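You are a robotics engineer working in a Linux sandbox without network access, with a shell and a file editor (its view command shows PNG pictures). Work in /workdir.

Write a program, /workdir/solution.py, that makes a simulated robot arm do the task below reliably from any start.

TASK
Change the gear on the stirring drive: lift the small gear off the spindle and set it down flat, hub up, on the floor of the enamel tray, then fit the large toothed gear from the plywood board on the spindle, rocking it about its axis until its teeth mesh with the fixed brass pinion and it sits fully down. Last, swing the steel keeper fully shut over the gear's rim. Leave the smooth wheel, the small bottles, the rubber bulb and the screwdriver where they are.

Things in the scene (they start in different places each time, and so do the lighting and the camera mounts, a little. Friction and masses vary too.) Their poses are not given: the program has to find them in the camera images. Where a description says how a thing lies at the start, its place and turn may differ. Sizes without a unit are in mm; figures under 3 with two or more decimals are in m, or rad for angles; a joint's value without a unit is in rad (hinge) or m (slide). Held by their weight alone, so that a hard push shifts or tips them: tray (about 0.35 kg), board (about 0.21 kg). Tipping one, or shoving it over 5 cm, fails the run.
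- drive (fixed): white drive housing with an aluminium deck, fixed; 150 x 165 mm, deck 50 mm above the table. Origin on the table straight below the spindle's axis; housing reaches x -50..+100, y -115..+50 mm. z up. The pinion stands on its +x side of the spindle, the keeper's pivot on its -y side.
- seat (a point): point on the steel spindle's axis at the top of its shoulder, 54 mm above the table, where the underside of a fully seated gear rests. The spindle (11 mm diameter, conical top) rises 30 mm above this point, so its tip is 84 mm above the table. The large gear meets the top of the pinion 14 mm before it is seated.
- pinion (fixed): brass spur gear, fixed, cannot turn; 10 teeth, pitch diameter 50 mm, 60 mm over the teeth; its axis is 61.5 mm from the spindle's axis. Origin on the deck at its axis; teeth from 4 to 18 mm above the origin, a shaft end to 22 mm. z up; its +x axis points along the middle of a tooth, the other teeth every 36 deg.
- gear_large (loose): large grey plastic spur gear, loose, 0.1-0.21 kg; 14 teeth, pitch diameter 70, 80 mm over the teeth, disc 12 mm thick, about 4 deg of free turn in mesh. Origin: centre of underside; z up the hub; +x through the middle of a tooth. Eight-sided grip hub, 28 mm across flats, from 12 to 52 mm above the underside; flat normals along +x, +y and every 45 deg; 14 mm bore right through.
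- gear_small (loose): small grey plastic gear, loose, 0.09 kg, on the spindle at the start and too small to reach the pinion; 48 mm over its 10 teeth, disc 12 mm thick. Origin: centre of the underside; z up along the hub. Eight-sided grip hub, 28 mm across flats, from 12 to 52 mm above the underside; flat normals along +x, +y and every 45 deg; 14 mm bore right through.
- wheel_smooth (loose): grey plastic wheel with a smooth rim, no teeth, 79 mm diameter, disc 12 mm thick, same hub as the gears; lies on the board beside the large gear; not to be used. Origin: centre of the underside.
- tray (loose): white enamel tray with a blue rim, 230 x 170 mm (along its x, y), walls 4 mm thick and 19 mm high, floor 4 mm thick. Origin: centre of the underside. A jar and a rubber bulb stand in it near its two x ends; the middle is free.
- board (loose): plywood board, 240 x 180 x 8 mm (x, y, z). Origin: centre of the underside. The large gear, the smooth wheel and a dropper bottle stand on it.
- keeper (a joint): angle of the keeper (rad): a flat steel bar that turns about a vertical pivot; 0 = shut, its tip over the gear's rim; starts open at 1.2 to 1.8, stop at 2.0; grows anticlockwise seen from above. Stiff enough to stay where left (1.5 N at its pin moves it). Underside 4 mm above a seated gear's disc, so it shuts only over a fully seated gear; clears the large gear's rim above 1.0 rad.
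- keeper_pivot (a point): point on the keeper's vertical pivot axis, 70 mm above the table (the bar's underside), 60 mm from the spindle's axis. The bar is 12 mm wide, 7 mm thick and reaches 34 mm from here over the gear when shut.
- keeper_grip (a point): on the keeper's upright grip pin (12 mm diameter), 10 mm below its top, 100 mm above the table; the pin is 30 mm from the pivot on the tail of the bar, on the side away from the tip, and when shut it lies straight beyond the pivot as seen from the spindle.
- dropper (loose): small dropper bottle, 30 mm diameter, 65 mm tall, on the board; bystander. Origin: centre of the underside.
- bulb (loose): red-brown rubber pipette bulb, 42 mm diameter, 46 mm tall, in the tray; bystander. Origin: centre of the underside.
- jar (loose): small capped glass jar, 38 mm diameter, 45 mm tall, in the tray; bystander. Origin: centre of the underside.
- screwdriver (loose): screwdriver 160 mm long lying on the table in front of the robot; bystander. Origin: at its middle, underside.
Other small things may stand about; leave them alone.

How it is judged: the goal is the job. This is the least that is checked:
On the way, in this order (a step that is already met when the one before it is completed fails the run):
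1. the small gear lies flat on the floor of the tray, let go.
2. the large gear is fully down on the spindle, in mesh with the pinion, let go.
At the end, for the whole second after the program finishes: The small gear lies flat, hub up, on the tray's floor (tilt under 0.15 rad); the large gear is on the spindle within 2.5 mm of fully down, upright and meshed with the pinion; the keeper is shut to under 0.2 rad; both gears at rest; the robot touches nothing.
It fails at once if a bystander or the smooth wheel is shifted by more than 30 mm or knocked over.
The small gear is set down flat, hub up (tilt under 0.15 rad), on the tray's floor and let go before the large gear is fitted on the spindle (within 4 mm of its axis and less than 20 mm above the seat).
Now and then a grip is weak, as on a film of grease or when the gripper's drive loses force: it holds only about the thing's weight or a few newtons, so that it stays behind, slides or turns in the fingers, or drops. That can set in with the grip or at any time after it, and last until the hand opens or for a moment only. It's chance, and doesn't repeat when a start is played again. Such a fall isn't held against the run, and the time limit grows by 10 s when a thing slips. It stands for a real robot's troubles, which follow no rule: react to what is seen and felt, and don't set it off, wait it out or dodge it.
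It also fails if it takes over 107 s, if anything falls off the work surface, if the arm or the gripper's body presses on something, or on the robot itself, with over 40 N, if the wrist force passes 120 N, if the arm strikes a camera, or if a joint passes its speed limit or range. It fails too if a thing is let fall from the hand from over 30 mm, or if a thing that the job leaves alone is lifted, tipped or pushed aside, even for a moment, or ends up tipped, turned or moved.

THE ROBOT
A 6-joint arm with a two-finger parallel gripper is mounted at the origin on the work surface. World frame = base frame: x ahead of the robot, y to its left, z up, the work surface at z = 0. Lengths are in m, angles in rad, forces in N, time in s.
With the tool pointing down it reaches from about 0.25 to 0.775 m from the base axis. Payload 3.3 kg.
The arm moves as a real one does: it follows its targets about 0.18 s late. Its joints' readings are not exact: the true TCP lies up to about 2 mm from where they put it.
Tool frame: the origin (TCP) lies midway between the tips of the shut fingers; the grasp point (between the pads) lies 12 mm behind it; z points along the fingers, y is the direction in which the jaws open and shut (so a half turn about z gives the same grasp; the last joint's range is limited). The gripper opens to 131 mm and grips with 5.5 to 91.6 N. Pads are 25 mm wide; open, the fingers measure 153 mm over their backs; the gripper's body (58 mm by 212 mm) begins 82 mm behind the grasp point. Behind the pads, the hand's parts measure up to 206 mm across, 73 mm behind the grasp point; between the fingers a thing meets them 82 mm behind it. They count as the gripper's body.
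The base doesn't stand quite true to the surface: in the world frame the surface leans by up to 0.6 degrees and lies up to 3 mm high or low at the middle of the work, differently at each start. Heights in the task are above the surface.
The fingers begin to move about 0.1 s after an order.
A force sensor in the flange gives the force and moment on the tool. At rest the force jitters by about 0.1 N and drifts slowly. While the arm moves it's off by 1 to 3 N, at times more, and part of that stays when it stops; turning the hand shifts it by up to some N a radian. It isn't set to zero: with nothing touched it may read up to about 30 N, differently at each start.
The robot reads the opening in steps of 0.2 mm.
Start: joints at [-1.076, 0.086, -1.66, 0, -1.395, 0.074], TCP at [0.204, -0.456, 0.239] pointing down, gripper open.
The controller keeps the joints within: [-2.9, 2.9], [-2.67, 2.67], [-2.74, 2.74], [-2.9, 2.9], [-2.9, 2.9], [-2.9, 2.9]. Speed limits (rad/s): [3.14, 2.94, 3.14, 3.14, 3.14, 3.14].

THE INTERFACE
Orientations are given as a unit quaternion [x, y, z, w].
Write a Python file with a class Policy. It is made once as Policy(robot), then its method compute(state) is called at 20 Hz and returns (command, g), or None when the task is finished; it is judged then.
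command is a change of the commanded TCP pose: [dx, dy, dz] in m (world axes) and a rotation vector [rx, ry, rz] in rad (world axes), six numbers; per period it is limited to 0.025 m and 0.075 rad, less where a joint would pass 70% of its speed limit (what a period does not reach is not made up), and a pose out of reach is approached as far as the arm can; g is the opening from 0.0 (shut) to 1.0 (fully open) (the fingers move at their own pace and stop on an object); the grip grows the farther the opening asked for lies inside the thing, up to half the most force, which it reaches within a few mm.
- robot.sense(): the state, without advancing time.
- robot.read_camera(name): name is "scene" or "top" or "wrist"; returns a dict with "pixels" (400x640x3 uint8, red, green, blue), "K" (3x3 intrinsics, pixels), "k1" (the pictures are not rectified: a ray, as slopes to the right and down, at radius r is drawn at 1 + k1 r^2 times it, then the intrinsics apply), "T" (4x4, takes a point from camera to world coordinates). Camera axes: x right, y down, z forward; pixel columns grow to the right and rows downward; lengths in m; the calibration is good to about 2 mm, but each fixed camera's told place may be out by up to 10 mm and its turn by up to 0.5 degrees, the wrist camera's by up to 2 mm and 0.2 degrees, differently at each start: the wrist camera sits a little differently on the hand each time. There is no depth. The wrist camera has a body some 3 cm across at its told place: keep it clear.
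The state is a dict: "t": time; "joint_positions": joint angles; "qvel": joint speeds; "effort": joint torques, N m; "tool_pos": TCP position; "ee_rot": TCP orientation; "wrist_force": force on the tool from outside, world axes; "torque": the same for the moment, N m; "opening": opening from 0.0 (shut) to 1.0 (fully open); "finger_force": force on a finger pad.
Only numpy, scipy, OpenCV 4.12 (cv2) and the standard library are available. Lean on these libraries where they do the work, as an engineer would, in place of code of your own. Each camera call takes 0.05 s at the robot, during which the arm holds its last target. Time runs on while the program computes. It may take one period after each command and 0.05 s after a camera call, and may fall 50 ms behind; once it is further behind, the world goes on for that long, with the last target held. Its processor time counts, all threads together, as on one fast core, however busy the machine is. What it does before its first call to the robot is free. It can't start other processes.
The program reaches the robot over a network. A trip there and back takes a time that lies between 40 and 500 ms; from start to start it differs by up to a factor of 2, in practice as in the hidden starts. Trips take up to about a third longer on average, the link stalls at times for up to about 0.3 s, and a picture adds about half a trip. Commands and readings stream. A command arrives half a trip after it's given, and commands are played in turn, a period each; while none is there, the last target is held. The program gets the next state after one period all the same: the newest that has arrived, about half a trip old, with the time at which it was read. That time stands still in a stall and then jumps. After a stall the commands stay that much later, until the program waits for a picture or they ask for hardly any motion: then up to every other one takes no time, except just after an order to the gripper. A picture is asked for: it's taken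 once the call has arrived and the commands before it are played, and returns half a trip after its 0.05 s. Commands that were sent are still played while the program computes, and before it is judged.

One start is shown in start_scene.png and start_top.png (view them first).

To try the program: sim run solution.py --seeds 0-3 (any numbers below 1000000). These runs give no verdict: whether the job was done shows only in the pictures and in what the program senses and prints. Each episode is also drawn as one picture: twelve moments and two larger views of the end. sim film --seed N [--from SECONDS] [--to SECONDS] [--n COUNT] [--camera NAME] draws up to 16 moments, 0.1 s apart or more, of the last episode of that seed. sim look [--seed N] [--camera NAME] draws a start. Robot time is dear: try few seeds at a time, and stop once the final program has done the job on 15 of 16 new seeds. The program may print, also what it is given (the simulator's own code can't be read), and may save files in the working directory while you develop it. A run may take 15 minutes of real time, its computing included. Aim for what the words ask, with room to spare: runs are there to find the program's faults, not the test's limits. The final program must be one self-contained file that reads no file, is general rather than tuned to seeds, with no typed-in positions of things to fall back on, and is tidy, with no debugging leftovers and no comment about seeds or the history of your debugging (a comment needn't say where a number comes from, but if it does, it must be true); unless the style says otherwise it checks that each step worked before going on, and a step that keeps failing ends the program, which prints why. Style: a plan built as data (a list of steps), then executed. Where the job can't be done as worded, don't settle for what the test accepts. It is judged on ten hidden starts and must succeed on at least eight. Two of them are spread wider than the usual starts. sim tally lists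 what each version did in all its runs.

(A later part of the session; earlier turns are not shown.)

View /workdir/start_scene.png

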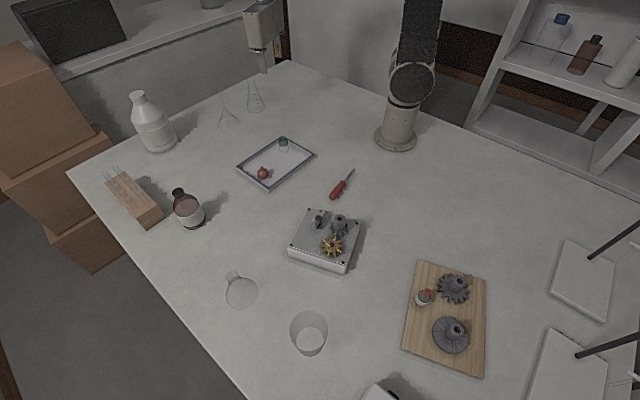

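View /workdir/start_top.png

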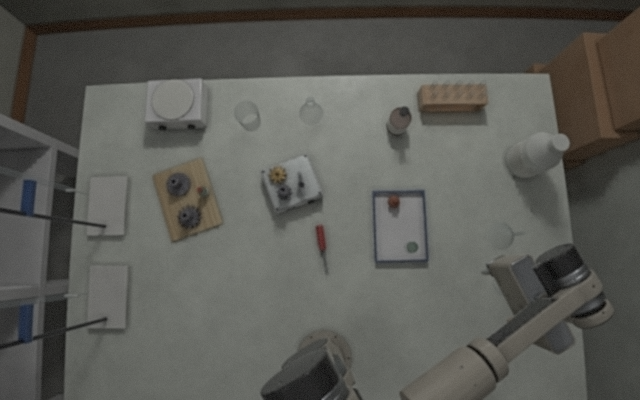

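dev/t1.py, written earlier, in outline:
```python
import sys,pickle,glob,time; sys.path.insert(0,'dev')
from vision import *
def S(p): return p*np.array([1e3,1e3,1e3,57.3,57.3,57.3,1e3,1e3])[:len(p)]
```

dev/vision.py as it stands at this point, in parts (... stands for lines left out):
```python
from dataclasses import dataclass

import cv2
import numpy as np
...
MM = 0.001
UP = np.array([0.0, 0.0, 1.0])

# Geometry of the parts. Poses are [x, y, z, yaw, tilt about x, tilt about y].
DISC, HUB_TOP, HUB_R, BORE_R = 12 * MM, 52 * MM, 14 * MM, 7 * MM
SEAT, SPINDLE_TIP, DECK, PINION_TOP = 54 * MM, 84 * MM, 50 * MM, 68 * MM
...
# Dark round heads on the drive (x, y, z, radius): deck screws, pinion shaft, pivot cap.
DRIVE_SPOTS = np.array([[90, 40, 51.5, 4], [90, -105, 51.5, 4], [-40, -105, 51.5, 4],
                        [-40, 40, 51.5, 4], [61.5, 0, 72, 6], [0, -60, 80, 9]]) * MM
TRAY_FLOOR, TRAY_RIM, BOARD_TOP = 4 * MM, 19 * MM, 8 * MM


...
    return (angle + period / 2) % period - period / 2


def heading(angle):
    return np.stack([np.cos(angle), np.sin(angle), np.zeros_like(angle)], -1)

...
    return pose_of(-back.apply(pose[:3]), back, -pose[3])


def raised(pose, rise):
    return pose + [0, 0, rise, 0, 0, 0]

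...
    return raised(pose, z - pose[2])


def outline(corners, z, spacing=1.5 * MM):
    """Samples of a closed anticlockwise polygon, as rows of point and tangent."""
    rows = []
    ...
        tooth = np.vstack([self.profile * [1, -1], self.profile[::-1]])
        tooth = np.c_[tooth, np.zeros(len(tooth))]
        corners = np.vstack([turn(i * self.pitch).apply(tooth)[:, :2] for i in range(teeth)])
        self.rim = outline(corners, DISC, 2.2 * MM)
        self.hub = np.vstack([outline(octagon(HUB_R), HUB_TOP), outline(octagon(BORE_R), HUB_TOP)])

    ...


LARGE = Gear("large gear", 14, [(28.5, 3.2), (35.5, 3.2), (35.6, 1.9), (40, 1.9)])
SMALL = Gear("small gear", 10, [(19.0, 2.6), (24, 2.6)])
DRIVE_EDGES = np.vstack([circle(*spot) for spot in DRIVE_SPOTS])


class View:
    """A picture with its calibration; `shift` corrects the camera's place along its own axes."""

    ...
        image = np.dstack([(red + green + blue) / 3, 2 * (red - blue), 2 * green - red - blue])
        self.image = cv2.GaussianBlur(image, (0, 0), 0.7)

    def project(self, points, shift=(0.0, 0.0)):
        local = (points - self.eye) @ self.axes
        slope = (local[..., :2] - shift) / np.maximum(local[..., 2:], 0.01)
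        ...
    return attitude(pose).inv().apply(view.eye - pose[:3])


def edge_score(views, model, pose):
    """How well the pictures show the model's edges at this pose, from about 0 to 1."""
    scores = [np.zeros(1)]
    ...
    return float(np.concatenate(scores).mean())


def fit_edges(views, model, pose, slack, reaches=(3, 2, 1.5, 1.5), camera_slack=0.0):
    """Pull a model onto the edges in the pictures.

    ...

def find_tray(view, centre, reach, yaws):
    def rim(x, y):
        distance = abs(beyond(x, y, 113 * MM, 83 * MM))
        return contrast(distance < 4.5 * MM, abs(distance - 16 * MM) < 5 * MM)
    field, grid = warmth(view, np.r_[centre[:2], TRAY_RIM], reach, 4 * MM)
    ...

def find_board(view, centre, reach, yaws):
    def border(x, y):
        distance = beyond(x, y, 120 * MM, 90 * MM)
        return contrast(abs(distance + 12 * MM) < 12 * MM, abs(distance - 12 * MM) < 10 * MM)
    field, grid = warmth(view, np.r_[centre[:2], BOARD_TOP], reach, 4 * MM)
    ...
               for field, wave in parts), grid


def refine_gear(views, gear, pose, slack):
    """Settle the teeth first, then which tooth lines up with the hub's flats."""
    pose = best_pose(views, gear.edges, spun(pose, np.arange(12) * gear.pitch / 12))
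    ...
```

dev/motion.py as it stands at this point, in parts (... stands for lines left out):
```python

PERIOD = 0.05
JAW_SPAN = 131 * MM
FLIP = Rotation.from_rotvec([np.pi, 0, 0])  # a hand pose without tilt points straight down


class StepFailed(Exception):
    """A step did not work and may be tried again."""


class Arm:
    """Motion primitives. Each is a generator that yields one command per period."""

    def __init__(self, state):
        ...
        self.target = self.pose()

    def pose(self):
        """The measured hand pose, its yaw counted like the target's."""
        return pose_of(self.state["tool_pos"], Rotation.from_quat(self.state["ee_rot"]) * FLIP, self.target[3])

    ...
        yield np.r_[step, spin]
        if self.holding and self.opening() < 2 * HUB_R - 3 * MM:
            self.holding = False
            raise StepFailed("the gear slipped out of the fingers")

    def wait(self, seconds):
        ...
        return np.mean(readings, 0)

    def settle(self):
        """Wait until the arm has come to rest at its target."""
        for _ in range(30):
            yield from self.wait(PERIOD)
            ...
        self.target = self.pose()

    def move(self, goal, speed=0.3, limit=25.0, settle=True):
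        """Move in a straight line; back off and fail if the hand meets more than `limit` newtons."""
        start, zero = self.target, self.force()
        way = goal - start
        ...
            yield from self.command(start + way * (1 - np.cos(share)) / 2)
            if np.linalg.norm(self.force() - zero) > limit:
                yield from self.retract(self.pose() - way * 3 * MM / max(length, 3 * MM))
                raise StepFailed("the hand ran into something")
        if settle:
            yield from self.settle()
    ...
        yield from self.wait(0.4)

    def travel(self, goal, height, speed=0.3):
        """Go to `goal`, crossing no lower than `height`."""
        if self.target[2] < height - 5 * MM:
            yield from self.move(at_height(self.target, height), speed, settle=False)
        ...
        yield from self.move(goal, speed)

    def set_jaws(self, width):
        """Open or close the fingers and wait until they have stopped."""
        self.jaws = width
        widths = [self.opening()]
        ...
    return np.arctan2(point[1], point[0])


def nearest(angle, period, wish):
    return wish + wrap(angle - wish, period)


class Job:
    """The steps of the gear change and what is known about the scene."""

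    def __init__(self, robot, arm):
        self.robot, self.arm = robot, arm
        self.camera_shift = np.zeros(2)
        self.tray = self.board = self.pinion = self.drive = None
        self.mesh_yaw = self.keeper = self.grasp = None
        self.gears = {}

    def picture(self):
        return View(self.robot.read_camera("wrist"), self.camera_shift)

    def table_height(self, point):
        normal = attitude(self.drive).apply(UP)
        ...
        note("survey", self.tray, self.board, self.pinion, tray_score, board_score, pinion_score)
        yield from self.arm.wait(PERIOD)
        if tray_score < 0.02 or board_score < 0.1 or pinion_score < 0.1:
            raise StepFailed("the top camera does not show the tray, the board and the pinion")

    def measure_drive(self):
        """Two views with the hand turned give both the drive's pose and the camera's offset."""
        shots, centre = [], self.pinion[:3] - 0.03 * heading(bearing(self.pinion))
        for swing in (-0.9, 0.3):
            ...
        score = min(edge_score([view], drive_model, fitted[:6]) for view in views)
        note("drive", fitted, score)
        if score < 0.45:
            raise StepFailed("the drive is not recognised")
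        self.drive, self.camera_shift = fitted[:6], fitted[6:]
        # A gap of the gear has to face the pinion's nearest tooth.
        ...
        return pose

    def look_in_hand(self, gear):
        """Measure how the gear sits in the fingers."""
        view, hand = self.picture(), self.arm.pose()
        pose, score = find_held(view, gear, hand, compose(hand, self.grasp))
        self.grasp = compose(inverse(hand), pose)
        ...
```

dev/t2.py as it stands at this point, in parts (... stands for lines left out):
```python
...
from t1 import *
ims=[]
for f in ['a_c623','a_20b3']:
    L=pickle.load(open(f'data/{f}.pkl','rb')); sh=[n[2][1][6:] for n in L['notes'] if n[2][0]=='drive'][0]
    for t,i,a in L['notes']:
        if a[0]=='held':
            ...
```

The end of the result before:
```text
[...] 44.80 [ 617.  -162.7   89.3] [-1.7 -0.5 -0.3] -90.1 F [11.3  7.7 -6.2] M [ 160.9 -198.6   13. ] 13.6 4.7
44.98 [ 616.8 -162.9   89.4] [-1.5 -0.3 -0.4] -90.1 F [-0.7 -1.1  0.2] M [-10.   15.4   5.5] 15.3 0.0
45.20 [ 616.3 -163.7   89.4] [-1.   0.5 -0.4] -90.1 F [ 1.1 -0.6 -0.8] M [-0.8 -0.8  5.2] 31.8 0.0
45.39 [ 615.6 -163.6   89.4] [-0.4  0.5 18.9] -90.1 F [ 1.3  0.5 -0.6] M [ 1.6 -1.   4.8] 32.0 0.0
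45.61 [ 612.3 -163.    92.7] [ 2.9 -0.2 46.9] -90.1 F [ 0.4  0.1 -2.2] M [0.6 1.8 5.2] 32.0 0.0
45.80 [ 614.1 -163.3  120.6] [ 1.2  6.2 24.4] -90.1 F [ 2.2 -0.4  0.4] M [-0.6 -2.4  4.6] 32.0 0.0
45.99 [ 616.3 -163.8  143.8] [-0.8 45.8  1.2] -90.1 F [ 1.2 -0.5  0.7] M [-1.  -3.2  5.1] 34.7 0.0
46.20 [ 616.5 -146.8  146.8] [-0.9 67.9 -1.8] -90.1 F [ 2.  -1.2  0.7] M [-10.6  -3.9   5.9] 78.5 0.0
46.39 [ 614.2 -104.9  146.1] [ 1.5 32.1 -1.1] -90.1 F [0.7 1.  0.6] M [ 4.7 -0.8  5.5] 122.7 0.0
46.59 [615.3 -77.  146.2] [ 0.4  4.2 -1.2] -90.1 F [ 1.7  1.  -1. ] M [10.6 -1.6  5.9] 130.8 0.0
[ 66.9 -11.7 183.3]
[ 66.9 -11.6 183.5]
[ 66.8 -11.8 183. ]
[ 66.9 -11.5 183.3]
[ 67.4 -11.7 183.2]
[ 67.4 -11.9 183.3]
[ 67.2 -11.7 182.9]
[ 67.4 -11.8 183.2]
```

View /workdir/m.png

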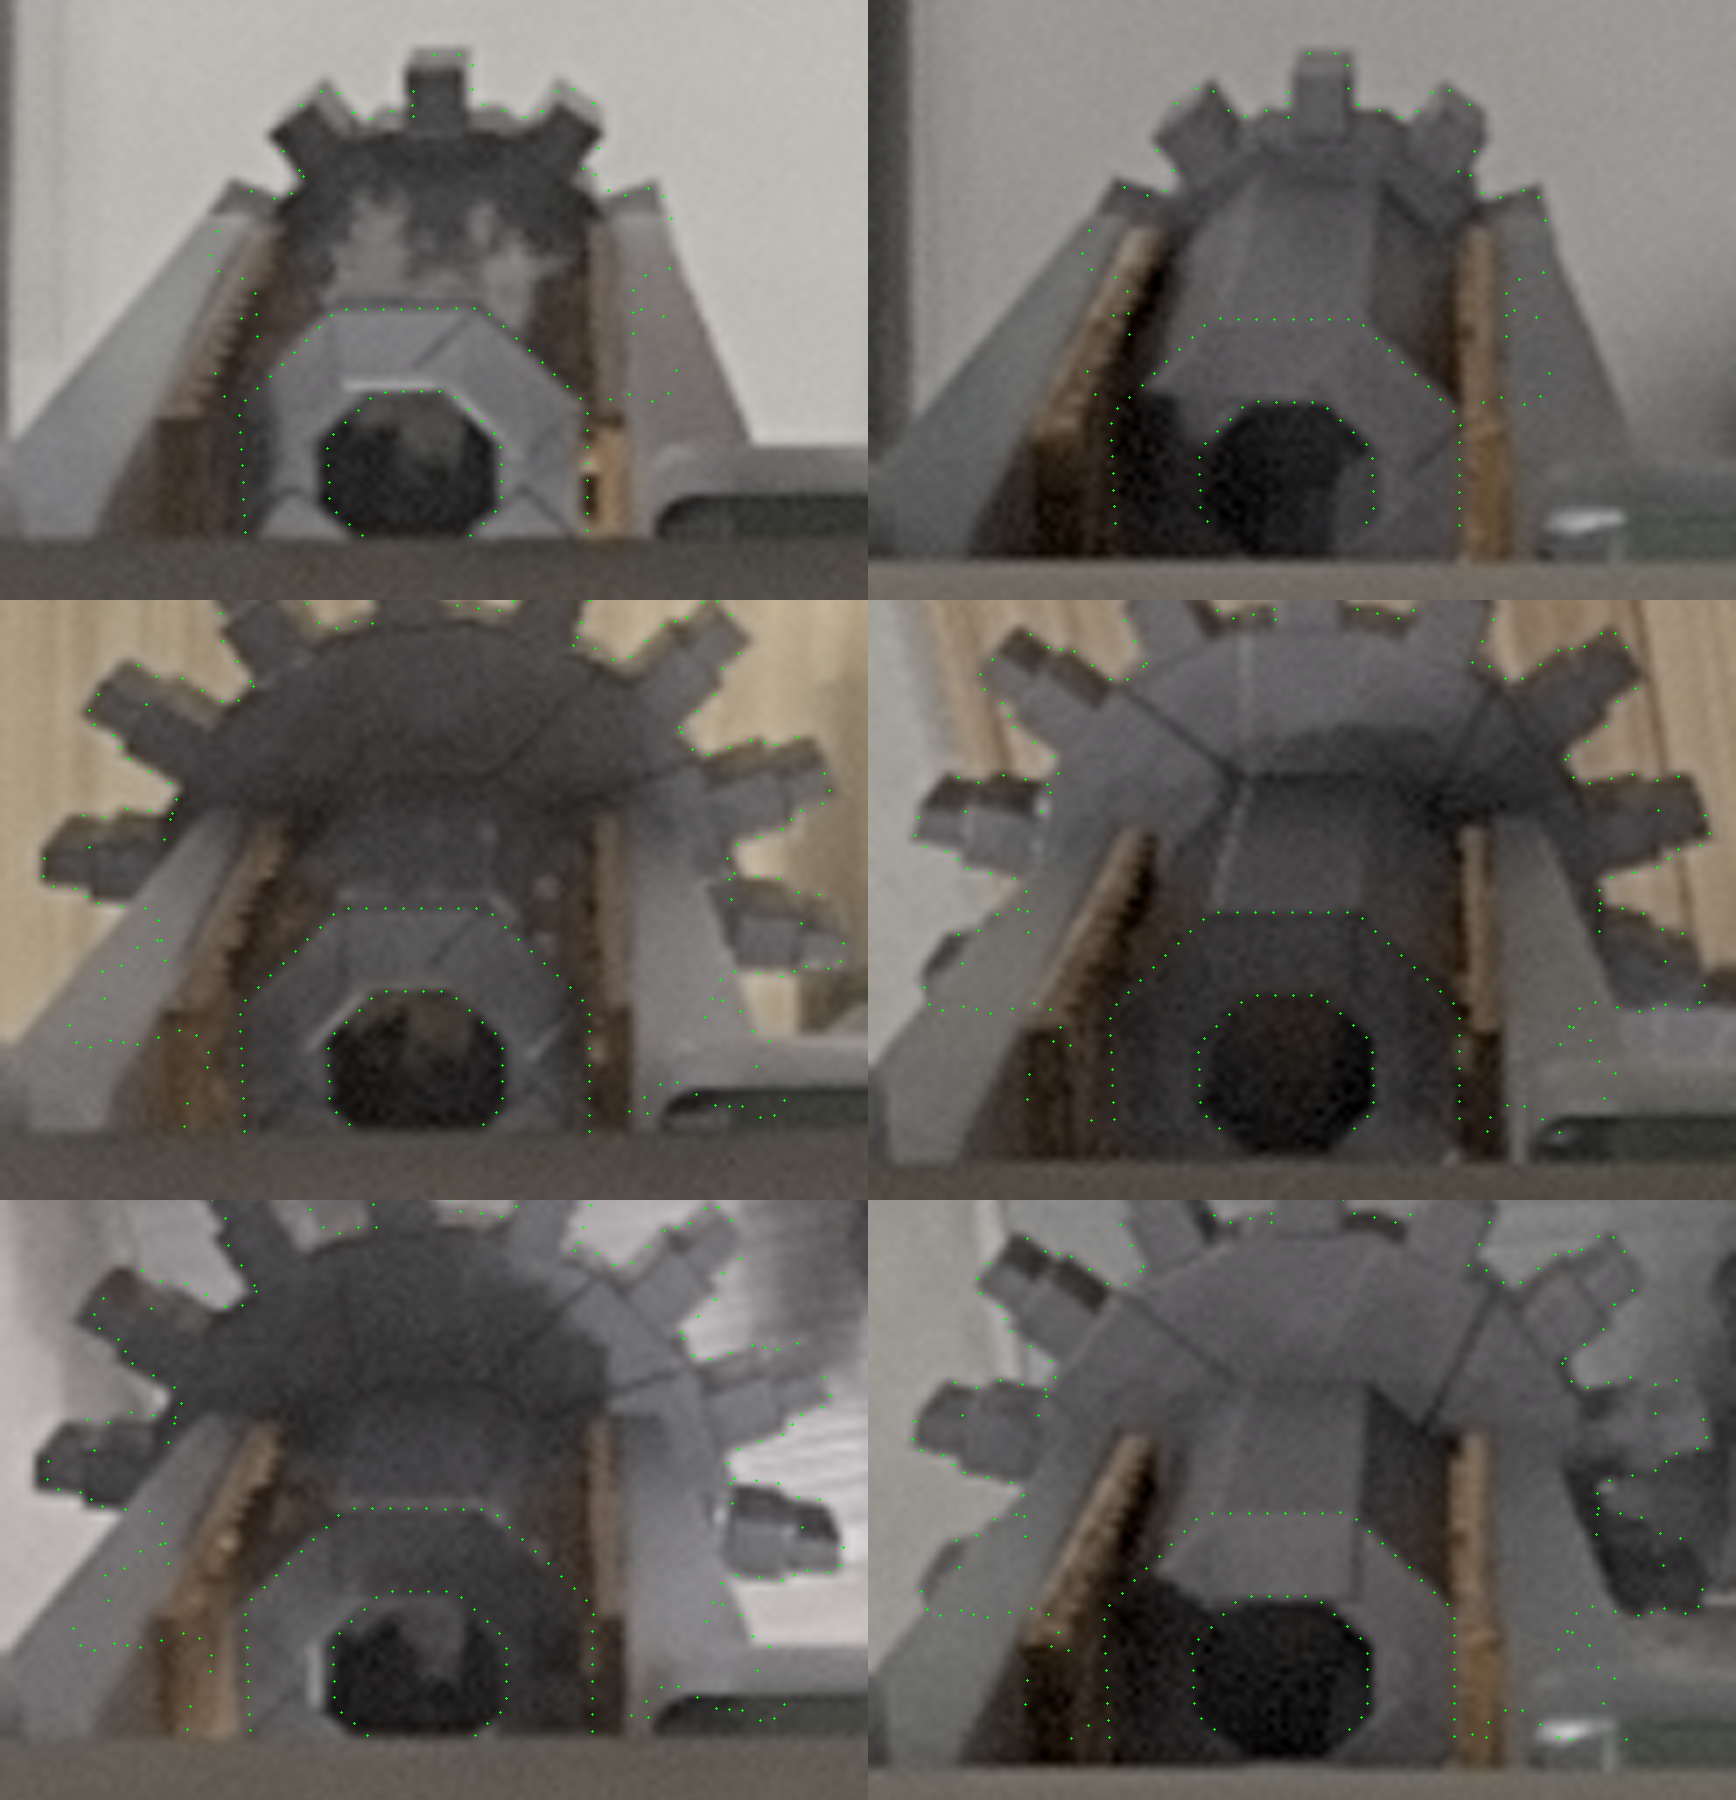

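```bash
cd /workdir; python3 - <<'E'
s=open('dev/vision.py').read()
s=s[:s.index('def refine_gear')]
s=s.replace('from dataclasses import dataclass\n','''"""Change the gear on the stirring drive.

The top camera gives rough places; the wrist camera gives exact poses by fitting the parts' edges;
heights are found by touch. PLAN, near the end, lists the steps. Each step looks, stops if its goal
is met, and otherwise acts and looks again, which also recovers from a gear that has slipped.

A pose is [x, y, z, yaw, tilt about x, tilt about y] in the world frame.
"""
from collections import namedtuple
''')
s=s.replace("# Geometry of the parts. Poses are [x, y, z, yaw, tilt about x, tilt about y].","# Geometry of the parts; places on the drive are in the drive's frame.")
s=s.replace("def wrap(","# ---------------------------------------------------------------------------- poses\n\ndef wrap(")
s=s.replace("def heading(",'''def nearest(angle, period, wish):
    """The angle closest to `wish` that differs from `angle` by whole periods."""
    return wish + wrap(angle - wish, period)


def bearing(point):
    return np.arctan2(point[1], point[0])


def heading(''')
s=s.replace("def raised(",'''def tilt_of(pose):
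    return np.hypot(pose[4], pose[5])


def raised(''')
s=s.replace("def outline(","# ---------------------------------------------------------------------------- edge models\n\ndef outline(")
s=s.replace("class View:","# ---------------------------------------------------------------------------- vision\n\nclass View:")
s=s.replace("outline(corners, DISC, 2.2 * MM)","outline(corners, DISC)").replace("(19.0, 2.6), (24, 2.6)","(18.5, 2.5), (24, 2.5)")
a=s.index('def edge_score'); b=s.index('def fit_edges')
s=s[:a]+'''def edge_support(view, edges, pose):
    """For each edge sample in sight: its height in the model, and from -1 to 1 how well it shows."""
    seen, pixels, normals = trace(view, pose, edges)
    steps = np.stack([normals, -normals, normals[:, ::-1] * [1, -1], normals[:, ::-1] * [-1, 1]], 1)
    values = view.sample(pixels[:, None] + 0.8 * steps)[seen]
    across = ((values[:, 0] - values[:, 1]) ** 2).sum(1)
    along = ((values[:, 2] - values[:, 3]) ** 2).sum(1)
    return edges[seen, 2], (across - along) / (across + along + FAINT_EDGE ** 2)


def edge_score(views, model, pose):
    """How well the pictures show the model at this pose, from about 0 to 1."""
    support = np.concatenate([edge_support(view, model(eye_in(pose, view)), pose)[1] for view in views])
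    return support.sum() / (len(support) + 1)


def gear_score(views, model, pose):
    """Like edge_score, but both the hub and the teeth have to show, since all hubs look alike."""
    height, support = np.hstack([edge_support(view, model(eye_in(pose, view)), pose) for view in views])
    hub, teeth = (max(support[part].sum() / (part.sum() + 5), 0) for part in (height > DISC, height <= DISC))
    return np.sqrt(hub * teeth)


'''+s[b:]
s=s.replace("0.08 ** 2","FAINT_EDGE ** 2").replace("class View:","FAINT_EDGE = 0.08  # a step in log intensity that is about as likely noise as an edge\n\n\nclass View:")
s+='''def refine_gear(views, gear, pose):
    """Settle the teeth first, then which tooth lines up with the hub's flats."""
    slack = [5 * MM, 5 * MM, 6 * MM, 0.1, 0.1, 0.1]
    pose = best_pose(views, gear.edges, spun(pose, np.arange(8) * gear.pitch / 8))
    pose = fit_edges(views, gear.edges, pose, slack, (3, 3, 2, 1.5))[:6]
    pose = best_pose(views, lambda _eye: gear.hub, spun(pose, np.arange(gear.teeth // 2) * gear.pitch))
    pose = fit_edges(views, gear.edges, pose, slack, (1.5, 1.5))[:6]
    return pose, gear_score(views, gear.edges, pose)


def find_gear(view, gear, places, reach, lean=0, count=2):
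    """The best gear with its hub up within `reach` of one of `places`; returns (pose, score).

    The disc's centre may lie up to `lean` millimetres to the side of the hub's top.
    """
    hub_rings = [(r - 1.2 * MM, r + 1.8 * MM, 1.0) for r in (BORE_R, HUB_R)]
    disc_rings = [(gear.root - 2 * MM, gear.root + MM, 0.7), (gear.root + 2 * MM, gear.radius - MM, -1.0)]
    found = []
    for place in places:
        hubs, grid = radial_votes(view, place + HUB_TOP * UP, reach + 0.05, hub_rings)
        discs, _ = radial_votes(view, place + DISC * UP, reach + 0.05, disc_rings)
        votes = hubs + cv2.dilate(discs, np.ones((2 * lean + 1,) * 2, np.uint8))
        votes[np.linalg.norm(grid[..., :2] - place[:2], axis=2) > reach] = -1e9
        for _ in range(count):
            _, vote, _, (col, row) = cv2.minMaxLoc(votes)
            if vote < -1e6:
                break
            cv2.circle(votes, (col, row), 20, -1e9, -1)
            below = discs[row - lean:row + lean + 1, col - lean:col + lean + 1]
            aside = (np.array(cv2.minMaxLoc(below)[3]) - lean) * MM / (HUB_TOP - DISC)
            for tilt in {(0.0, 0.0), (aside[1], -aside[0])}:
                guess = compose(np.r_[grid[row, col], 0.0, tilt], upright(-HUB_TOP * UP))
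                found.append(refine_gear([view], gear, guess))
    return max(found, key=lambda result: result[1])


def find_grasp(view, gear, hand, grasp):
    """The held gear's pose in the hand's frame, starting from `grasp`; returns (grasp, score).

    Besides the grasp as it was, it tries the gear slid along the fingers and swung between them.
    """
    view = view.seen_from(hand)

    def fit(pose, slack):
        pose = fit_edges([view], in_sight(pose), pose, slack)[:6]
        return pose, gear_score([view], in_sight(pose), pose)

    def in_sight(pose):
        edges = gear.edges(eye_in(pose, view))
        points = placed(pose, edges[:, :3])
        at_tips = points + (view.eye - points) * points[:, 2:] / (points[:, 2:] - view.eye[2])
        edges = edges[(edges[:, 2] > DISC) | (at_tips[:, 0] > 10 * MM)]
        return lambda _eye: edges

    kept = fit(grasp, [2 * MM, 2 * MM, 0.5 * MM, 0.05, 0.003, 0.003])
    pads = upright(10 * MM * UP)
    guesses = [compose(pads + [0, 0, 0, 0, 0, swing], at_height(grasp, z - pads[2]))
               for z in np.arange(-48, -10, 4) * MM for swing in np.arange(-3, 4) * 0.1]
    guesses.sort(key=lambda pose: -gear_score([view], in_sight(pose), pose))
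    moved = max((fit(guess, [3 * MM, MM, 4 * MM, 0.05, 0.003, 0.1]) for guess in guesses[:3]),
                key=lambda result: result[1])
    slipped = np.linalg.norm(moved[0][:3] - kept[0][:3]) > 4 * MM and moved[1] > kept[1] + 0.05
    return moved if slipped else kept
'''
s=s.replace('''    def project(self''','''    def seen_from(self, frame):
        """The same picture, with `frame` taking the place of the world."""
        view = copy(self)
        view.eye, view.axes = eye_in(frame, self), attitude(frame).inv().as_matrix() @ self.axes
        return view

    def project(self''').replace("from collections import namedtuple\n","from collections import namedtuple\nfrom copy import copy\n")
open('dev/vision.py','w').write(s)
E
cat > dev/motion.py <<'E'


# ---------------------------------------------------------------------------- the arm

PERIOD = 0.05
JAW_SPAN = 131 * MM
TOUCH = 5.0  # newtons that count as contact
FLIP = Rotation.from_rotvec([np.pi, 0, 0])  # a hand pose without tilt points straight down


class StepFailed(Exception):
    """A step did not work and may be tried again."""


class Arm:
    """Motion primitives. Each is a generator that yields one command per period."""

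    def __init__(self, state):
        self.state, self.fresh = state, True
        self.jaws, self.holding = JAW_SPAN, False
        self.target = upright(state["tool_pos"])
        self.target = self.pose()

    def update(self, state):
        self.state, self.fresh = state, state["t"] > self.state["t"]

    def pose(self):
        """The measured hand pose, its yaw counted like the target's."""
        return pose_of(self.state["tool_pos"], Rotation.from_quat(self.state["ee_rot"]) * FLIP, self.target[3])

    def load(self):
        """The force on the hand, followed by the moment about the vertical."""
        return np.r_[self.state["wrist_force"], self.state["torque"][2]]

    def opening(self):
        return self.state["opening"] * JAW_SPAN

    def command(self, target):
        spin = (attitude(target) * attitude(self.target).inv()).as_rotvec()
        step, self.target = target[:3] - self.target[:3], np.array(target)
        yield np.r_[step, spin]
        if self.holding and self.opening() < 2 * HUB_R - 4 * MM:
            self.holding = False
            raise StepFailed("the gear slipped out of the fingers")

    def step(self, target):
        """Command a target and hold it until a new reading arrives, as the link may stall."""
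        yield from self.command(target)
        while not self.fresh:
            yield from self.command(target)

    def wait(self, seconds):
        for _ in range(round(seconds / PERIOD)):
            yield from self.step(self.target)

    def tare(self):
        """The load reading at rest."""
        readings = []
        for _ in range(3):
            yield from self.step(self.target)
            readings.append(self.load())
        return np.mean(readings, 0)

    def settle(self):
        """Wait until the arm has come to rest at its target."""
        for _ in range(40):
            yield from self.step(self.target)
            error = abs(self.pose() - self.target)
            if abs(self.state["qvel"]).max() < 0.02 and error[:3].max() < 1.5 * MM and error[3:].max() < 0.01:
                return
        self.target = self.pose()

    def move(self, goal, speed=0.3, limit=25.0, settle=True):
        """Move in a straight line; back off and fail if the hand meets more than `limit` newtons."""
        start, zero = self.target, self.load()
        way = goal - start
        length = np.linalg.norm(way[:3])
        seconds = max(np.pi / 2 * length / speed, np.pi / 2 * np.linalg.norm(way[3:]) / 1.3, 1.8 * length ** 0.5)
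        for phase in np.linspace(0, np.pi, int(seconds / PERIOD) + 3)[1:]:
            yield from self.command(start + way * (1 - np.cos(phase)) / 2)
            if np.linalg.norm((self.load() - zero)[:3]) > limit:
                yield from self.retract(self.pose() - way * 3 * MM / max(length, 3 * MM))
                raise StepFailed("the hand ran into something")
        if settle:
            yield from self.settle()

    def retract(self, goal):
        """Take the target back to `goal` quickly and let the arm follow."""
        way = goal - self.target
        count = 1 + int(max(np.linalg.norm(way[:3]) / 0.015, np.linalg.norm(way[3:]) / 0.05))
        for pose in np.linspace(self.target, goal, count + 1)[1:]:
            yield from self.command(pose)
        yield from self.wait(0.4)

    def travel(self, goal, height, speed=0.3):
        """Go to `goal`, crossing no lower than `height`."""
        if self.target[2] < height - 5 * MM:
            yield from self.move(at_height(self.target, height), speed, settle=False)
        if goal[2] < height - 5 * MM:
            yield from self.move(at_height(goal, height), speed, settle=False)
        yield from self.move(goal, speed)

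    def set_jaws(self, width):
        """Open or close the fingers and wait until they have stopped."""
        self.jaws = width
        widths = [self.opening()]
        while len(widths) < 30:
            yield from self.step(self.target)
            widths.append(self.opening())
            moved = abs(widths[-1] - widths[0]) > 2 * MM
            if abs(widths[-1] - width) < MM or (moved and len(widths) > 4 and np.ptp(widths[-4:]) < 0.3 * MM):
                return

    def touch_down(self, depth, speed=0.008):
        """Sink by at most `depth` until something pushes back."""
        zero = yield from self.tare()
        for _ in range(int(depth / speed / PERIOD)):
            yield from self.step(raised(self.target, -speed * PERIOD))
            if (self.load() - zero)[2] > TOUCH:
                yield from self.retract(at_height(self.target, self.pose()[2]))
                return
        raise StepFailed("nothing was felt under the gear")

    def rock_down(self, seated_height):
        """Lower a gear on the spindle, giving way sideways and rocking wider while the teeth catch."""
        zero = yield from self.tare()
        middle, sway, direction, caught_at, pressed = self.target[3], SWAY, 1, None, 0
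        for _ in range(int(16 / PERIOD)):
            load, pose, target = self.load() - zero, self.pose(), self.target.copy()
            height = pose[2] - seated_height
            if load[2] > TOUCH and height < 3 * MM:
                pressed += 1
                if pressed > 2:
                    yield from self.retract(at_height(target, pose[2]))
                    return
            elif caught_at is None and load[2] > TOUCH:
                caught_at, target[2] = height, pose[2] - 0.5 * MM
            elif caught_at is not None and height < caught_at - 1.2 * MM:
                caught_at = None
                if sway > SWAY:
                    middle, sway, target[3] = pose[3], SWAY, pose[3]
            if height < -15 * MM:
                break
            if caught_at is None:
                target[2] -= (0.015 if height > 22 * MM else 0.008) * PERIOD
            else:
                target[2] += np.clip(load[2] - 6.0, -6, 12) * 0.008 * MM
            target[:2] += np.clip(load[:2] - np.clip(load[:2], -3, 3), -12, 12) * 0.015 * MM
            if height < PINION_TOP - SEAT + 6 * MM:
                target[3] += direction * 0.15 * PERIOD
                if direction * (target[3] - middle) > sway or direction * load[3] < -0.4:
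                    direction = -direction
                    if caught_at is not None:
                        sway = min(sway + 0.05, 0.6 * LARGE.pitch)
            yield from self.step(target)
        yield from self.retract(self.pose())
        raise StepFailed("the gear does not go down on the spindle")


# ---------------------------------------------------------------------------- the job

SWAY = np.radians(1.0)  # rocking that stays within the free turn of meshed teeth
GRIP_HEIGHT = 21 * MM  # fingertips above a gear's underside
JAWS_CLEAR, JAWS_GRIP = 44 * MM, 18 * MM
CLEAR_HEIGHT = PIN_TOP + 14 * MM  # what passes at this height clears everything on the drive
HAND_HEIGHT = CLEAR_HEIGHT + GRIP_HEIGHT
HIGH_VIEW = 0.2
LOOK_AHEAD = 0.06  # the wrist camera looks straight down this far ahead of the fingertips
WORK_AREA = np.array([0.47, 0.0, 0.0]), (0.33, 0.62)  # centre and half sizes of the arm's reach
SEEN = 0.28  # least score of a recognised gear


class Job:
    """The actions of the gear change, and what is known about the scene."""

    def __init__(self, robot, arm):
        self.robot, self.arm = robot, arm
        self.camera_shift = np.zeros(2)
        self.tray = self.board = self.pinion = self.drive = self.mesh_yaw = self.keeper = None
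        self.gear = self.grasp = None  # the gear gripped last, and its pose in the hand
        self.poses = {}  # where each gear was seen last
        self.expected = {}  # where to look for each gear: (places, reach)
        self.board_spot = None  # where the large gear lay at the start

    def picture(self):
        return View(self.robot.read_camera("wrist"), self.camera_shift)

    def on_table(self, point, height):
        """The point at `height` over the table, whose plane is known from the drive's pose."""
        normal = attitude(self.drive).apply(UP)
        return np.r_[point[:2], height + self.drive[2] - (point[:2] - self.drive[:2]) @ normal[:2] / normal[2]]

    def seat(self):
        return placed(self.drive, SEAT * UP)

    def held_pose(self):
        return compose(self.arm.pose(), self.grasp)

    def hand_for(self, place, yaw):
        """The hand pose, turned to about `yaw`, that holds the gear upright at `place`."""
        return compose(upright(place, yaw + self.grasp[3]), inverse(self.grasp))

    def go_above(self, point, yaw=None, height=HAND_HEIGHT):
        """Put the wrist camera above a point, with the fingers out of its way."""
        if yaw is None:
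            yaw = np.clip(self.arm.target[3], bearing(point) - 1.2, bearing(point) + 1.2)
        if self.arm.target[2] < HAND_HEIGHT - 5 * MM:
            yield from self.arm.move(at_height(self.arm.target, HAND_HEIGHT), 0.2, settle=False)
        self.arm.jaws = JAW_SPAN
        yield from self.arm.move(upright([*(point[:2] - LOOK_AHEAD * heading(yaw)[:2]), height], yaw), 0.4)

    # Looking

    def survey(self):
        yield from self.arm.wait(PERIOD)
        view = View(self.robot.read_camera("top"))
        yaws = np.radians(np.arange(0, 180, 10))
        self.tray, tray_score = find_tray(view, *WORK_AREA, yaws)
        self.board, board_score = find_board(view, *WORK_AREA, yaws)
        self.pinion, pinion_score = find_pinion(view, *WORK_AREA, 4 * MM)
        note("survey", self.tray, self.board, self.pinion, tray_score, board_score, pinion_score)
        if tray_score < 0.02 or board_score < 0.1 or pinion_score < 0.1:
            raise StepFailed("the top camera does not show the tray, the board and the pinion")

    def measure_drive(self):
        """Two views with the hand turned give both the drive's pose and the camera's offset."""
        shots, centre = [], self.pinion[:3] - 0.03 * heading(bearing(self.pinion))
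        for swing, height in ((-0.9, HIGH_VIEW), (0.3, HAND_HEIGHT)):
            yield from self.go_above(centre, bearing(centre) + swing, height)
            shots.append(self.robot.read_camera("wrist"))
            drive = find_drive(View(shots[-1]), self.pinion)
            centre = placed(drive, DRIVE_SPOTS[:, :3].mean(0))
        fitted = fit_edges([View(shot) for shot in shots], drive_model, drive,
                           [0.01, 0.01, 0.01, 0.1, 0.005, 0.005], (5, 4, 3, 2, 1.5, 1.5), 2 * MM)
        views = [View(shot, fitted[6:]) for shot in shots]
        note("drive", fitted, min(edge_score([view], drive_model, fitted[:6]) for view in views))
        if min(edge_score([view], drive_model, fitted[:6]) for view in views) < 0.4:
            raise StepFailed("the drive is not recognised")
        self.drive, self.camera_shift = fitted[:6], fitted[6:]
        # A gap of the large gear has to face the pinion's nearest tooth.
        tooth = wrap(pinion_phase(views, self.drive) - np.pi, 2 * np.pi / PINION_TEETH)
        self.mesh_yaw = self.drive[3] - tooth * PINION_TEETH / LARGE.teeth + LARGE.pitch / 2
        top_camera_error = (placed(self.drive, PINION_AXIS) - self.pinion[:3])[:2]
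        self.tray[:2] += top_camera_error
        self.board[:2] += top_camera_error
        self.expected = {SMALL: ([self.seat()], 10 * MM), LARGE: ([self.on_table(self.board, BOARD_TOP)], 0.12)}

    def locate(self, gear):
        """Find a gear where it was left or, failing that, around that place."""
        yield from self.empty_hand()
        places, reach = self.expected[gear]
        pose, score = None, 0.0
        if reach:
            yield from self.go_above(places[0])
            pose, score = find_gear(self.picture(), gear, places, reach, count=3 if reach > 0.05 else 1)
            note("look", gear.name, pose, score)
        if score < SEEN:
            pose = yield from self.search(gear, places[0])
        self.poses[gear], self.expected[gear] = pose, ([pose[:3]], 20 * MM)
        if gear is LARGE and self.board_spot is None:
            self.board_spot = pose[:3]

    def search(self, gear, near):
        """Look widely for a fallen gear, on the table and on the drive, and confirm it from close by."""
        for swing in (0.5, -0.9):
            yield from self.go_above(near, bearing(near) + swing, HIGH_VIEW)
            wide = self.picture()
            levels = [BOARD_TOP] + [SEAT + 5 * MM] * int(np.linalg.norm(near[:2] - self.drive[:2]) < 0.3)
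            pose, score = find_gear(wide, gear, [self.on_table(near, z) for z in levels], 0.17, lean=24, count=3)
            note("wide", gear.name, pose, score)
            if score < 0.6 * SEEN:
                continue
            yield from self.go_above(pose, bearing(pose) - swing / 2)
            close = self.picture()
            guesses = pose, find_gear(close, gear, [pose[:3]], 30 * MM, lean=24, count=1)[0]
            pose, score = max((refine_gear([wide, close], gear, guess) for guess in guesses), key=lambda r: r[1])
            note("close", gear.name, pose, score)
            if score > 0.8 * SEEN:
                return pose
        raise StepFailed(f"the {gear.name} is nowhere to be seen with its hub up")

    def check_grasp(self):
        """Measure how the gear sits in the fingers; returns the picture."""
        view = self.picture()
        grasp, score = find_grasp(view, self.gear, self.arm.pose(), self.grasp)
        note("held", self.gear.name, grasp, score)
        yield from self.arm.wait(PERIOD)
        if score < 0.6 * SEEN:
            raise StepFailed(f"the {self.gear.name} does not sit right in the fingers")
        self.grasp = grasp
        return view

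    def locate_keeper(self):
        yield from self.go_above(placed(self.drive, PIVOT))
        self.keeper, score = keeper_angle([self.picture()], self.drive)
        note("keeper", self.keeper, score)
        if score < 0.15:
            raise StepFailed("the keeper is not recognised")

    # Goals

    def small_gear_in_tray(self):
        pose = self.poses[SMALL]
        x, y, _ = compose(inverse(self.tray), pose)[:3]
        on_floor = abs(pose[2] - self.on_table(pose, TRAY_FLOOR)[2]) < 10 * MM
        return beyond(x, y, *TRAY_HALF) < -SMALL.root and on_floor and tilt_of(pose) < 0.1

    def large_gear_seated(self):
        pose = self.poses[LARGE]
        offset = pose[:3] - self.seat()
        meshed = abs(wrap(pose[3] - self.mesh_yaw, LARGE.pitch)) < LARGE.pitch / 4
        return np.hypot(*offset[:2]) < 4 * MM and offset[2] < 5 * MM and meshed and tilt_of(pose) < 0.1

    def keeper_shut(self):
        return self.keeper < 0.08

    # Handling

    def grip_yaw(self, pose):
        """The pair of hub flats whose approach keeps the hand farthest from other things."""
        local = compose(inverse(self.drive), pose)
        on_spindle = np.hypot(*local[:2]) < 10 * MM
        wish = nearest(self.drive[3], np.pi, bearing(pose)) if on_spindle else bearing(pose)
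        x, y = np.meshgrid(np.arange(-20, 21, 5) * MM, np.r_[-60:-19:4, 20:61:4] * MM)
        fingers = np.stack([x.ravel(), y.ravel(), np.full(x.size, 45 * MM)], 1)
        pin = PIVOT + PIN_ARM * heading(np.pi / 2 - np.pi / 2)

        def cost(yaw):
            points = placed(upright(pose[:3], yaw), fingers)
            greenness = self.last_view.sample(self.last_view.project(points)[None])[0, :, 2]
            coloured = np.mean(abs(greenness - np.median(greenness)) > 0.2)
            on_drive = placed(inverse(self.drive), points)
            return coloured
        return min(nearest(pose[3], np.pi / 4, wish) + np.arange(-2, 3) * np.pi / 4, key=cost)
E
python3 - <<'E'
s=open('/workdir/dev/motion.py').read()
s=s[:s.index('    def grip_yaw')]
s=s.replace('''        return View(self.robot.read_camera("wrist"), self.camera_shift)
''','''        self.view = View(self.robot.read_camera("wrist"), self.camera_shift)
        return self.view
''').replace("self.camera_shift = np.zeros(2)","self.camera_shift, self.view = np.zeros(2), None")
s=s.replace('''sits in the fingers; returns the picture."""
        view = self.picture()
        grasp, score = find_grasp(view,''','''sits in the fingers."""
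        grasp, score = find_grasp(self.picture(),''').replace("        self.grasp = grasp\n        return view\n","        self.grasp = grasp\n")
s=s.replace('''SWAY = np.radians(1.0)  # rocking that stays within the free turn of meshed teeth
''','').replace("FLIP = Rot","SWAY = np.radians(1.0)  # rocking that stays within the free turn of meshed teeth\nFLIP = Rot")
s+='''    def grip_yaw(self, pose):
        """The yaw at which the jaws meet two flats of the hub and keep clear of other things."""
        wish = bearing(pose)
        if np.linalg.norm(pose[:2] - self.drive[:2]) < 10 * MM:
            return nearest(pose[3], np.pi / 4, nearest(self.drive[3], np.pi, wish))
        x, y = (grid.ravel() for grid in np.meshgrid(np.arange(-20, 21, 5), np.r_[-60:-19:4, 20:61:4]))
        fingers = np.c_[x, y, np.full(len(x), 45)] * MM

        def crowding(yaw):
            points = placed(upright(pose[:3], yaw), fingers)
            greenness = self.view.sample(self.view.project(points)[None])[0, :, 2]
            crowded = abs(greenness - np.median(greenness)) > 0.25  # caps, bulb and handle are coloured
            local = placed(inverse(self.drive), points)
            if pose[2] < self.drive[2] + DECK / 2:
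                crowded |= beyond(*(local[:, :2] - HOUSING_CENTRE).T, *HOUSING_HALF) < 10 * MM
            crowded |= np.linalg.norm((local - PIVOT - PIN_ARM * heading(0.0))[:, :2], axis=1) < 20 * MM
            return crowded.mean() + 0.02 * abs(yaw - wish)
        return min(nearest(pose[3], np.pi / 4, wish) + np.arange(-2, 3) * np.pi / 4, key=crowding)

    def pick(self, gear):
        arm, pose = self.arm, self.poses[gear]
        hand = compose(pose, upright(GRIP_HEIGHT * UP))
        hand[3] = self.grip_yaw(pose)
        if tilt_of(hand) < 0.07:
            hand = upright(placed(hand, 15 * MM * UP) - 15 * MM * UP, hand[3])
        above = compose(hand, upright(45 * MM * UP))
        arm.jaws = JAWS_CLEAR
        yield from arm.travel(above, max(above[2], CLEAR_HEIGHT))
        yield from arm.move(hand, 0.06, 12.0)
        yield from arm.set_jaws(JAWS_GRIP)
        note("gripped", arm.opening(), arm.state["finger_force"], hand)
        if not 2 * HUB_R - 2 * MM < arm.opening() < 2 * HUB_R + 4 * MM:
            raise StepFailed("the fingers did not close on the hub")
        if arm.state["finger_force"] < 15.0:
            raise StepFailed("the grip is weak")
        arm.holding, self.gear = True, gear
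        self.grasp = upright(-GRIP_HEIGHT * UP, pose[3] - hand[3])
        yield from arm.move(raised(arm.target, 35 * MM), 0.06, settle=False)
        yield from arm.move(upright([*arm.target[:2], HAND_HEIGHT], hand[3]))
        yield from self.check_grasp()

    def carry(self, place, yaw):
        """Bring the held gear above `place` and see again how it sits."""
        goal = self.hand_for(np.r_[place[:2], CLEAR_HEIGHT], yaw)
        yield from self.arm.travel(goal, goal[2], 0.25)
        yield from self.check_grasp()

    def release(self):
        self.arm.holding = False
        yield from self.arm.set_jaws(JAWS_CLEAR)
        self.gear = None

    def put_down(self, place, yaw, margin):
        """Lower the held gear to `place`, feeling for the last `margin` of the way, and let go."""
        yield from self.arm.move(self.hand_for(place + margin * UP, yaw), 0.15, 15.0)
        yield from self.arm.touch_down(margin + 22 * MM)
        note("touch", self.held_pose(), place)
        self.expected[self.gear] = [place], 30 * MM
        yield from self.release()

    def set_in_tray(self):
        yaw = nearest(self.tray[3], np.pi, bearing(self.tray))
        yield from self.carry(self.tray, yaw)
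        self.tray, _ = find_tray(self.view, self.tray, 0.16, self.tray[3] + np.radians(np.arange(-9, 10, 3)))
        yield from self.put_down(self.on_table(self.tray, TRAY_FLOOR), yaw, 7 * MM)

    def fit_on_spindle(self):
        def meshing_yaw():
            return nearest(self.mesh_yaw - self.grasp[3], LARGE.pitch, facing_pinion)
        facing_pinion = nearest(self.drive[3], np.pi, bearing(self.drive))
        yield from self.carry(self.seat(), meshing_yaw())
        seated = self.hand_for(self.seat(), meshing_yaw())
        yield from self.arm.move(raised(seated, SPINDLE_TIP - SEAT + 5 * MM), 0.12, 15.0)
        yield from self.arm.rock_down(seated[2])
        note("seated", self.arm.pose() - seated)
        yield from self.leave_on_spindle()

    def leave_on_spindle(self):
        self.expected[self.gear] = [self.seat(), self.seat() + (PINION_TOP - SEAT) * UP], 10 * MM
        yield from self.release()

    def empty_hand(self):
        """After a failure: note where a gear was lost, or set a held one down where that is safe."""
        arm = self.arm
        if self.gear and not arm.holding:
            self.expected[self.gear], self.gear = ([self.held_pose()[:3]], None), None
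        if arm.holding:
            offset = self.held_pose()[:3] - self.seat()
            if np.hypot(*offset[:2]) < 6 * MM and offset[2] < SPINDLE_TIP - SEAT - 6 * MM:
                yield from self.leave_on_spindle()
            else:
                place = self.board_spot if self.gear is LARGE else self.on_table(self.tray, TRAY_FLOOR)
                yaw = nearest((self.board if self.gear is LARGE else self.tray)[3], np.pi, bearing(place))
                above = self.hand_for(np.r_[place[:2], CLEAR_HEIGHT + 25 * MM], yaw)
                yield from arm.travel(above, above[2], 0.25)
                yield from self.put_down(place, yaw, 25 * MM)
        elif arm.jaws < KEEPER_JAWS:
            yield from arm.retract(arm.target)
            yield from arm.set_jaws(JAWS_CLEAR)

    def swing_keeper(self):
        """Take the pin loosely between the pads and lead it round the pivot to the stop."""
        arm = self.arm
        halfway = self.keeper / 2
        shut_yaw = nearest(self.drive[3] - np.pi / 2 + halfway, np.pi, bearing(self.drive)) - halfway

        def at_pin(angle):
            pin = PIVOT + PIN_ARM * heading(angle - np.pi / 2) + (PIN_TOP - 17 * MM) * UP
            return upright(placed(self.drive, pin), shut_yaw + angle)
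        arm.jaws = KEEPER_JAWS
        yield from arm.move(raised(at_pin(self.keeper), 30 * MM))
        yield from arm.move(at_pin(self.keeper), 0.06, 12.0)
        yield from arm.set_jaws(2 * PIN_R + 1.5 * MM)
        zero, angle = (yield from arm.tare()), self.keeper
        while angle > -0.1:
            angle -= 0.04 if angle > 0.25 else 0.015
            yield from arm.step(at_pin(angle))
            if np.linalg.norm((arm.load() - zero)[:3]) > 12.0:
                note("stop", angle)
                break
        else:
            yield from arm.wait(0.4)
        yield from arm.retract(arm.pose())
        yield from arm.set_jaws(KEEPER_JAWS)


# ---------------------------------------------------------------------------- the plan

# `look` and each of `actions` is a Job method with its arguments. A step without a `goal` is done
# once its look has succeeded.
Step = namedtuple("Step", "name look goal actions", defaults=(None, ()))
ATTEMPTS = 4

PLAN = [
    Step("find the tray, the board and the drive", (Job.survey,)),
    Step("measure the drive", (Job.measure_drive,)),
    Step("move the small gear to the tray", (Job.locate, SMALL), Job.small_gear_in_tray,
         [(Job.pick, SMALL), (Job.set_in_tray,)]),
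    Step("fit the large gear on the spindle", (Job.locate, LARGE), Job.large_gear_seated,
         [(Job.pick, LARGE), (Job.fit_on_spindle,)]),
    Step("shut the keeper", (Job.locate_keeper,), Job.keeper_shut, [(Job.swing_keeper,)]),
]


class Policy:
    def __init__(self, robot):
        self.arm = Arm(robot.sense())
        self.job = Job(robot, self.arm)
        self.commands = self.execute(PLAN)

    def execute(self, plan):
        for step in plan:
            failure = yield from self.achieve(step)
            if failure:
                print(f"Giving up: could not {step.name}: {failure}.")
                return
            print(f"{self.arm.state['t']:5.1f} s  done: {step.name}")

    def achieve(self, step):
        """Look and act until the step's goal is seen to be met; returns the reason if it never is."""
        failure = None
        for attempts_left in range(ATTEMPTS, -1, -1):
            try:
                yield from step.look[0](self.job, *step.look[1:])
                if step.goal is None or step.goal(self.job):
                    return None
                if attempts_left:
                    failure = "the result does not look right"
                    for action, *arguments in step.actions:
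                        yield from action(self.job, *arguments)
            except StepFailed as error:
                failure = str(error)
                print(f"{self.arm.state['t']:5.1f} s  {step.name}: {failure}")
        return failure

    def compute(self, state):
        self.arm.update(state)
        command = next(self.commands, None)
        return None if command is None else (command, self.arm.jaws / JAW_SPAN)
'''
s=s.replace("JAWS_CLEAR, JAWS_GRIP = 44 * MM, 18 * MM","JAWS_CLEAR, JAWS_GRIP, KEEPER_JAWS = 44 * MM, 18 * MM, 32 * MM")
s=s.replace('''    def locate_keeper(self):
''','''    def locate_keeper(self):
        yield from self.empty_hand()
''')
open('/workdir/dev/motion.py','w').write(s)
v=open('/workdir/dev/vision.py').read()
v=v.replace("TRAY_FLOOR, TRAY_RIM, BOARD_TOP = 4 * MM, 19 * MM, 8 * MM","""HOUSING_CENTRE, HOUSING_HALF = np.array([25, -32.5]) * MM, np.array([75, 82.5]) * MM
TRAY_HALF, TRAY_FLOOR, TRAY_RIM = np.array([113, 83]) * MM, 4 * MM, 19 * MM  # to the rim's middle
BOARD_HALF, BOARD_TOP = np.array([120, 90]) * MM, 8 * MM""").replace("113 * MM, 83 * MM","*TRAY_HALF").replace("120 * MM, 90 * MM","*BOARD_HALF")
open('/workdir/dev/vision.py','w').write(v)
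E
cat > dev/t3.py <<'E'
import sys,pickle,glob,time; sys.path.insert(0,'dev')
from t1 import *
for f in ['a_c623','a_20b3']:
    L=pickle.load(open(f'data/{f}.pkl','rb')); sh=[n[2][1][6:] for n in L['notes'] if n[2][0]=='drive'][0]
    for t,i,a in L['notes']:
        if a[0] not in('held','look','small'): continue
        x=L['shots'][i]; v=View(x,sh); hand=pose_of(x['st']['tool_pos'],Rotation.from_quat(x['st']['ee_rot'])*Rotation.from_rotvec([np.pi,0,0]))
        if a[0]=='small': a=('look','small',a[1])
        g=LARGE if 'large' in a[1] else SMALL; t=time.process_time()
        if a[0]=='held':
            for z in (-.021,-.036):
                p,s=find_grasp(v,g,hand,upright([0,0,z],a[2][3])); print('held',g.name,S(p),round(s,2),round(time.process_time()-t,2))
        else:
            p,s=find_gear(v,g,[a[2][:3]],.01,count=1); print('look',g.name,S(p),round(s,2),round(time.process_time()-t,2))
            for g2 in (SMALL,LARGE):
                t=time.process_time();p,s=find_gear(v,g2,[np.r_[a[2][:2]+.03,z] for z in (.008,.059)],.17,24,3); print('    wide',g2.name,S(p),round(s,2),round(time.process_time()-t,2))
E
python3 dev/t3.py
```

```text
look small gear [491.9   3.2  54.7 142.4   0.8   0.3] 0.52 0.08
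    wide small gear [491.9   3.1  54.8 142.4   0.7   0.3] 0.52 1.22
    wide large gear [491.5   2.4  55.7   5.6   0.1   0.8] 0.13 1.13
held small gear [  0.4   0.7 -21.2 180.5   0.    0. ] 0.56 0.1
held small gear [ -0.7   0.8 -24.  180.6  -0.    0.2] 0.58 0.19
held small gear [  0.2   0.8 -21.2 180.1  -0.    0. ] 0.7 0.09
held small gear [ -0.4   0.9 -23.1 180.3  -0.   -0.1] 0.72 0.19
look small gear [ 543.6 -278.4    5.1   10.3    0.2    0.4] 0.51 0.07
    wide small gear [ 543.6 -278.4    5.3   10.4    0.3    0.3] 0.52 1.03
    wide large gear [ 548.5 -273.7    6.7    8.4    5.5   -5.2] 0.11 1.22
look large gear [590.2 245.4   7.6 141.8   0.4  -0.3] 0.47 0.08
    wide small gear [579.5 238.5  14.5   4.6  -7.   10.8] 0.27 1.1
    wide large gear [590.2 245.4   7.6 141.8   0.4  -0.3] 0.47 1.53
held large gear [ -0.8   0.6 -21.5 135.1   0.    0.1] 0.65 0.21
held large gear [ -1.5   0.8 -23.4 135.1   0.    0.4] 0.63 0.4
held large gear [ -0.4   0.7 -21.3 135.3   0.    0.1] 0.57 0.17
held large gear [ -1.3   0.8 -22.9 135.3  -0.    0.6] 0.57 0.33
look large gear [492.9   2.2  55.3  95.1   0.3   0.3] 0.44 0.09
    wide small gear [543.8 -27.3  76.1 139.3  -3.6 -12.3] 0.32 1.05
    wide large gear [492.9   2.2  55.3  95.1   0.2   0.3] 0.43 1.22
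look small gear [609.6 -72.6  52.3  11.3   0.7  -0.3] 0.48 0.07
    wide small gear [609.4 -72.4  51.2  11.6   0.8  -0.3] 0.49 1.09
    wide large gear [616.3 -75.3  56.8  57.8  -1.7  -7.2] 0.19 1.19
held small gear [ -0.3   0.8 -21.   -0.4   0.   -0.1] 0.48 0.1
held small gear [ -0.5   0.8 -23.2  -0.4   0.   -0.9] 0.49 0.19
held small gear [ -0.4   0.5 -21.   -0.6   0.   -0.1] 0.59 0.09
held small gear [ -0.7   0.6 -23.2  -0.6  -0.   -0.9] 0.61 0.19
look small gear [536.2 356.7   1.4  -0.4   0.3  -0.3] 0.51 0.07
    wide small gear [536.2 356.7   1.7  -0.4   0.2  -0.3] 0.5 1.14
    wide large gear [536.9 355.2   3.7   0.6  -1.3  -0.9] 0.11 1.13
look large gear [ 532.3 -413.1    5.8  138.8    0.4   -1.1] 0.59 0.07
    wide small gear [ 522.8 -390.    21.8   47.5   27.5    8.4] 0.23 1.05
    wide large gear [ 532.3 -413.1    5.8  138.8    0.4   -1.1] 0.59 1.13
held large gear [ -0.3   0.7 -21.4 180.3   0.1   0. ] 0.62 0.11
held large gear [ -0.9   0.9 -24.  180.2   0.1  -0.1] 0.64 0.23
held large gear [  0.2   0.5 -21.2 180.3   0.    0.1] 0.59 0.12
held large gear [ -0.1   0.6 -22.2 180.2  -0.    0.3] 0.61 0.23
look large gear [610.8 -73.4  54.    1.1   0.4  -0.4] 0.56 0.07
    wide small gear [669.4 -68.5  75.1  65.    3.1 -11.8] 0.35 1.01
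    wide large gear [610.8 -73.4  53.9   1.1   0.4  -0.4] 0.56 1.12
```

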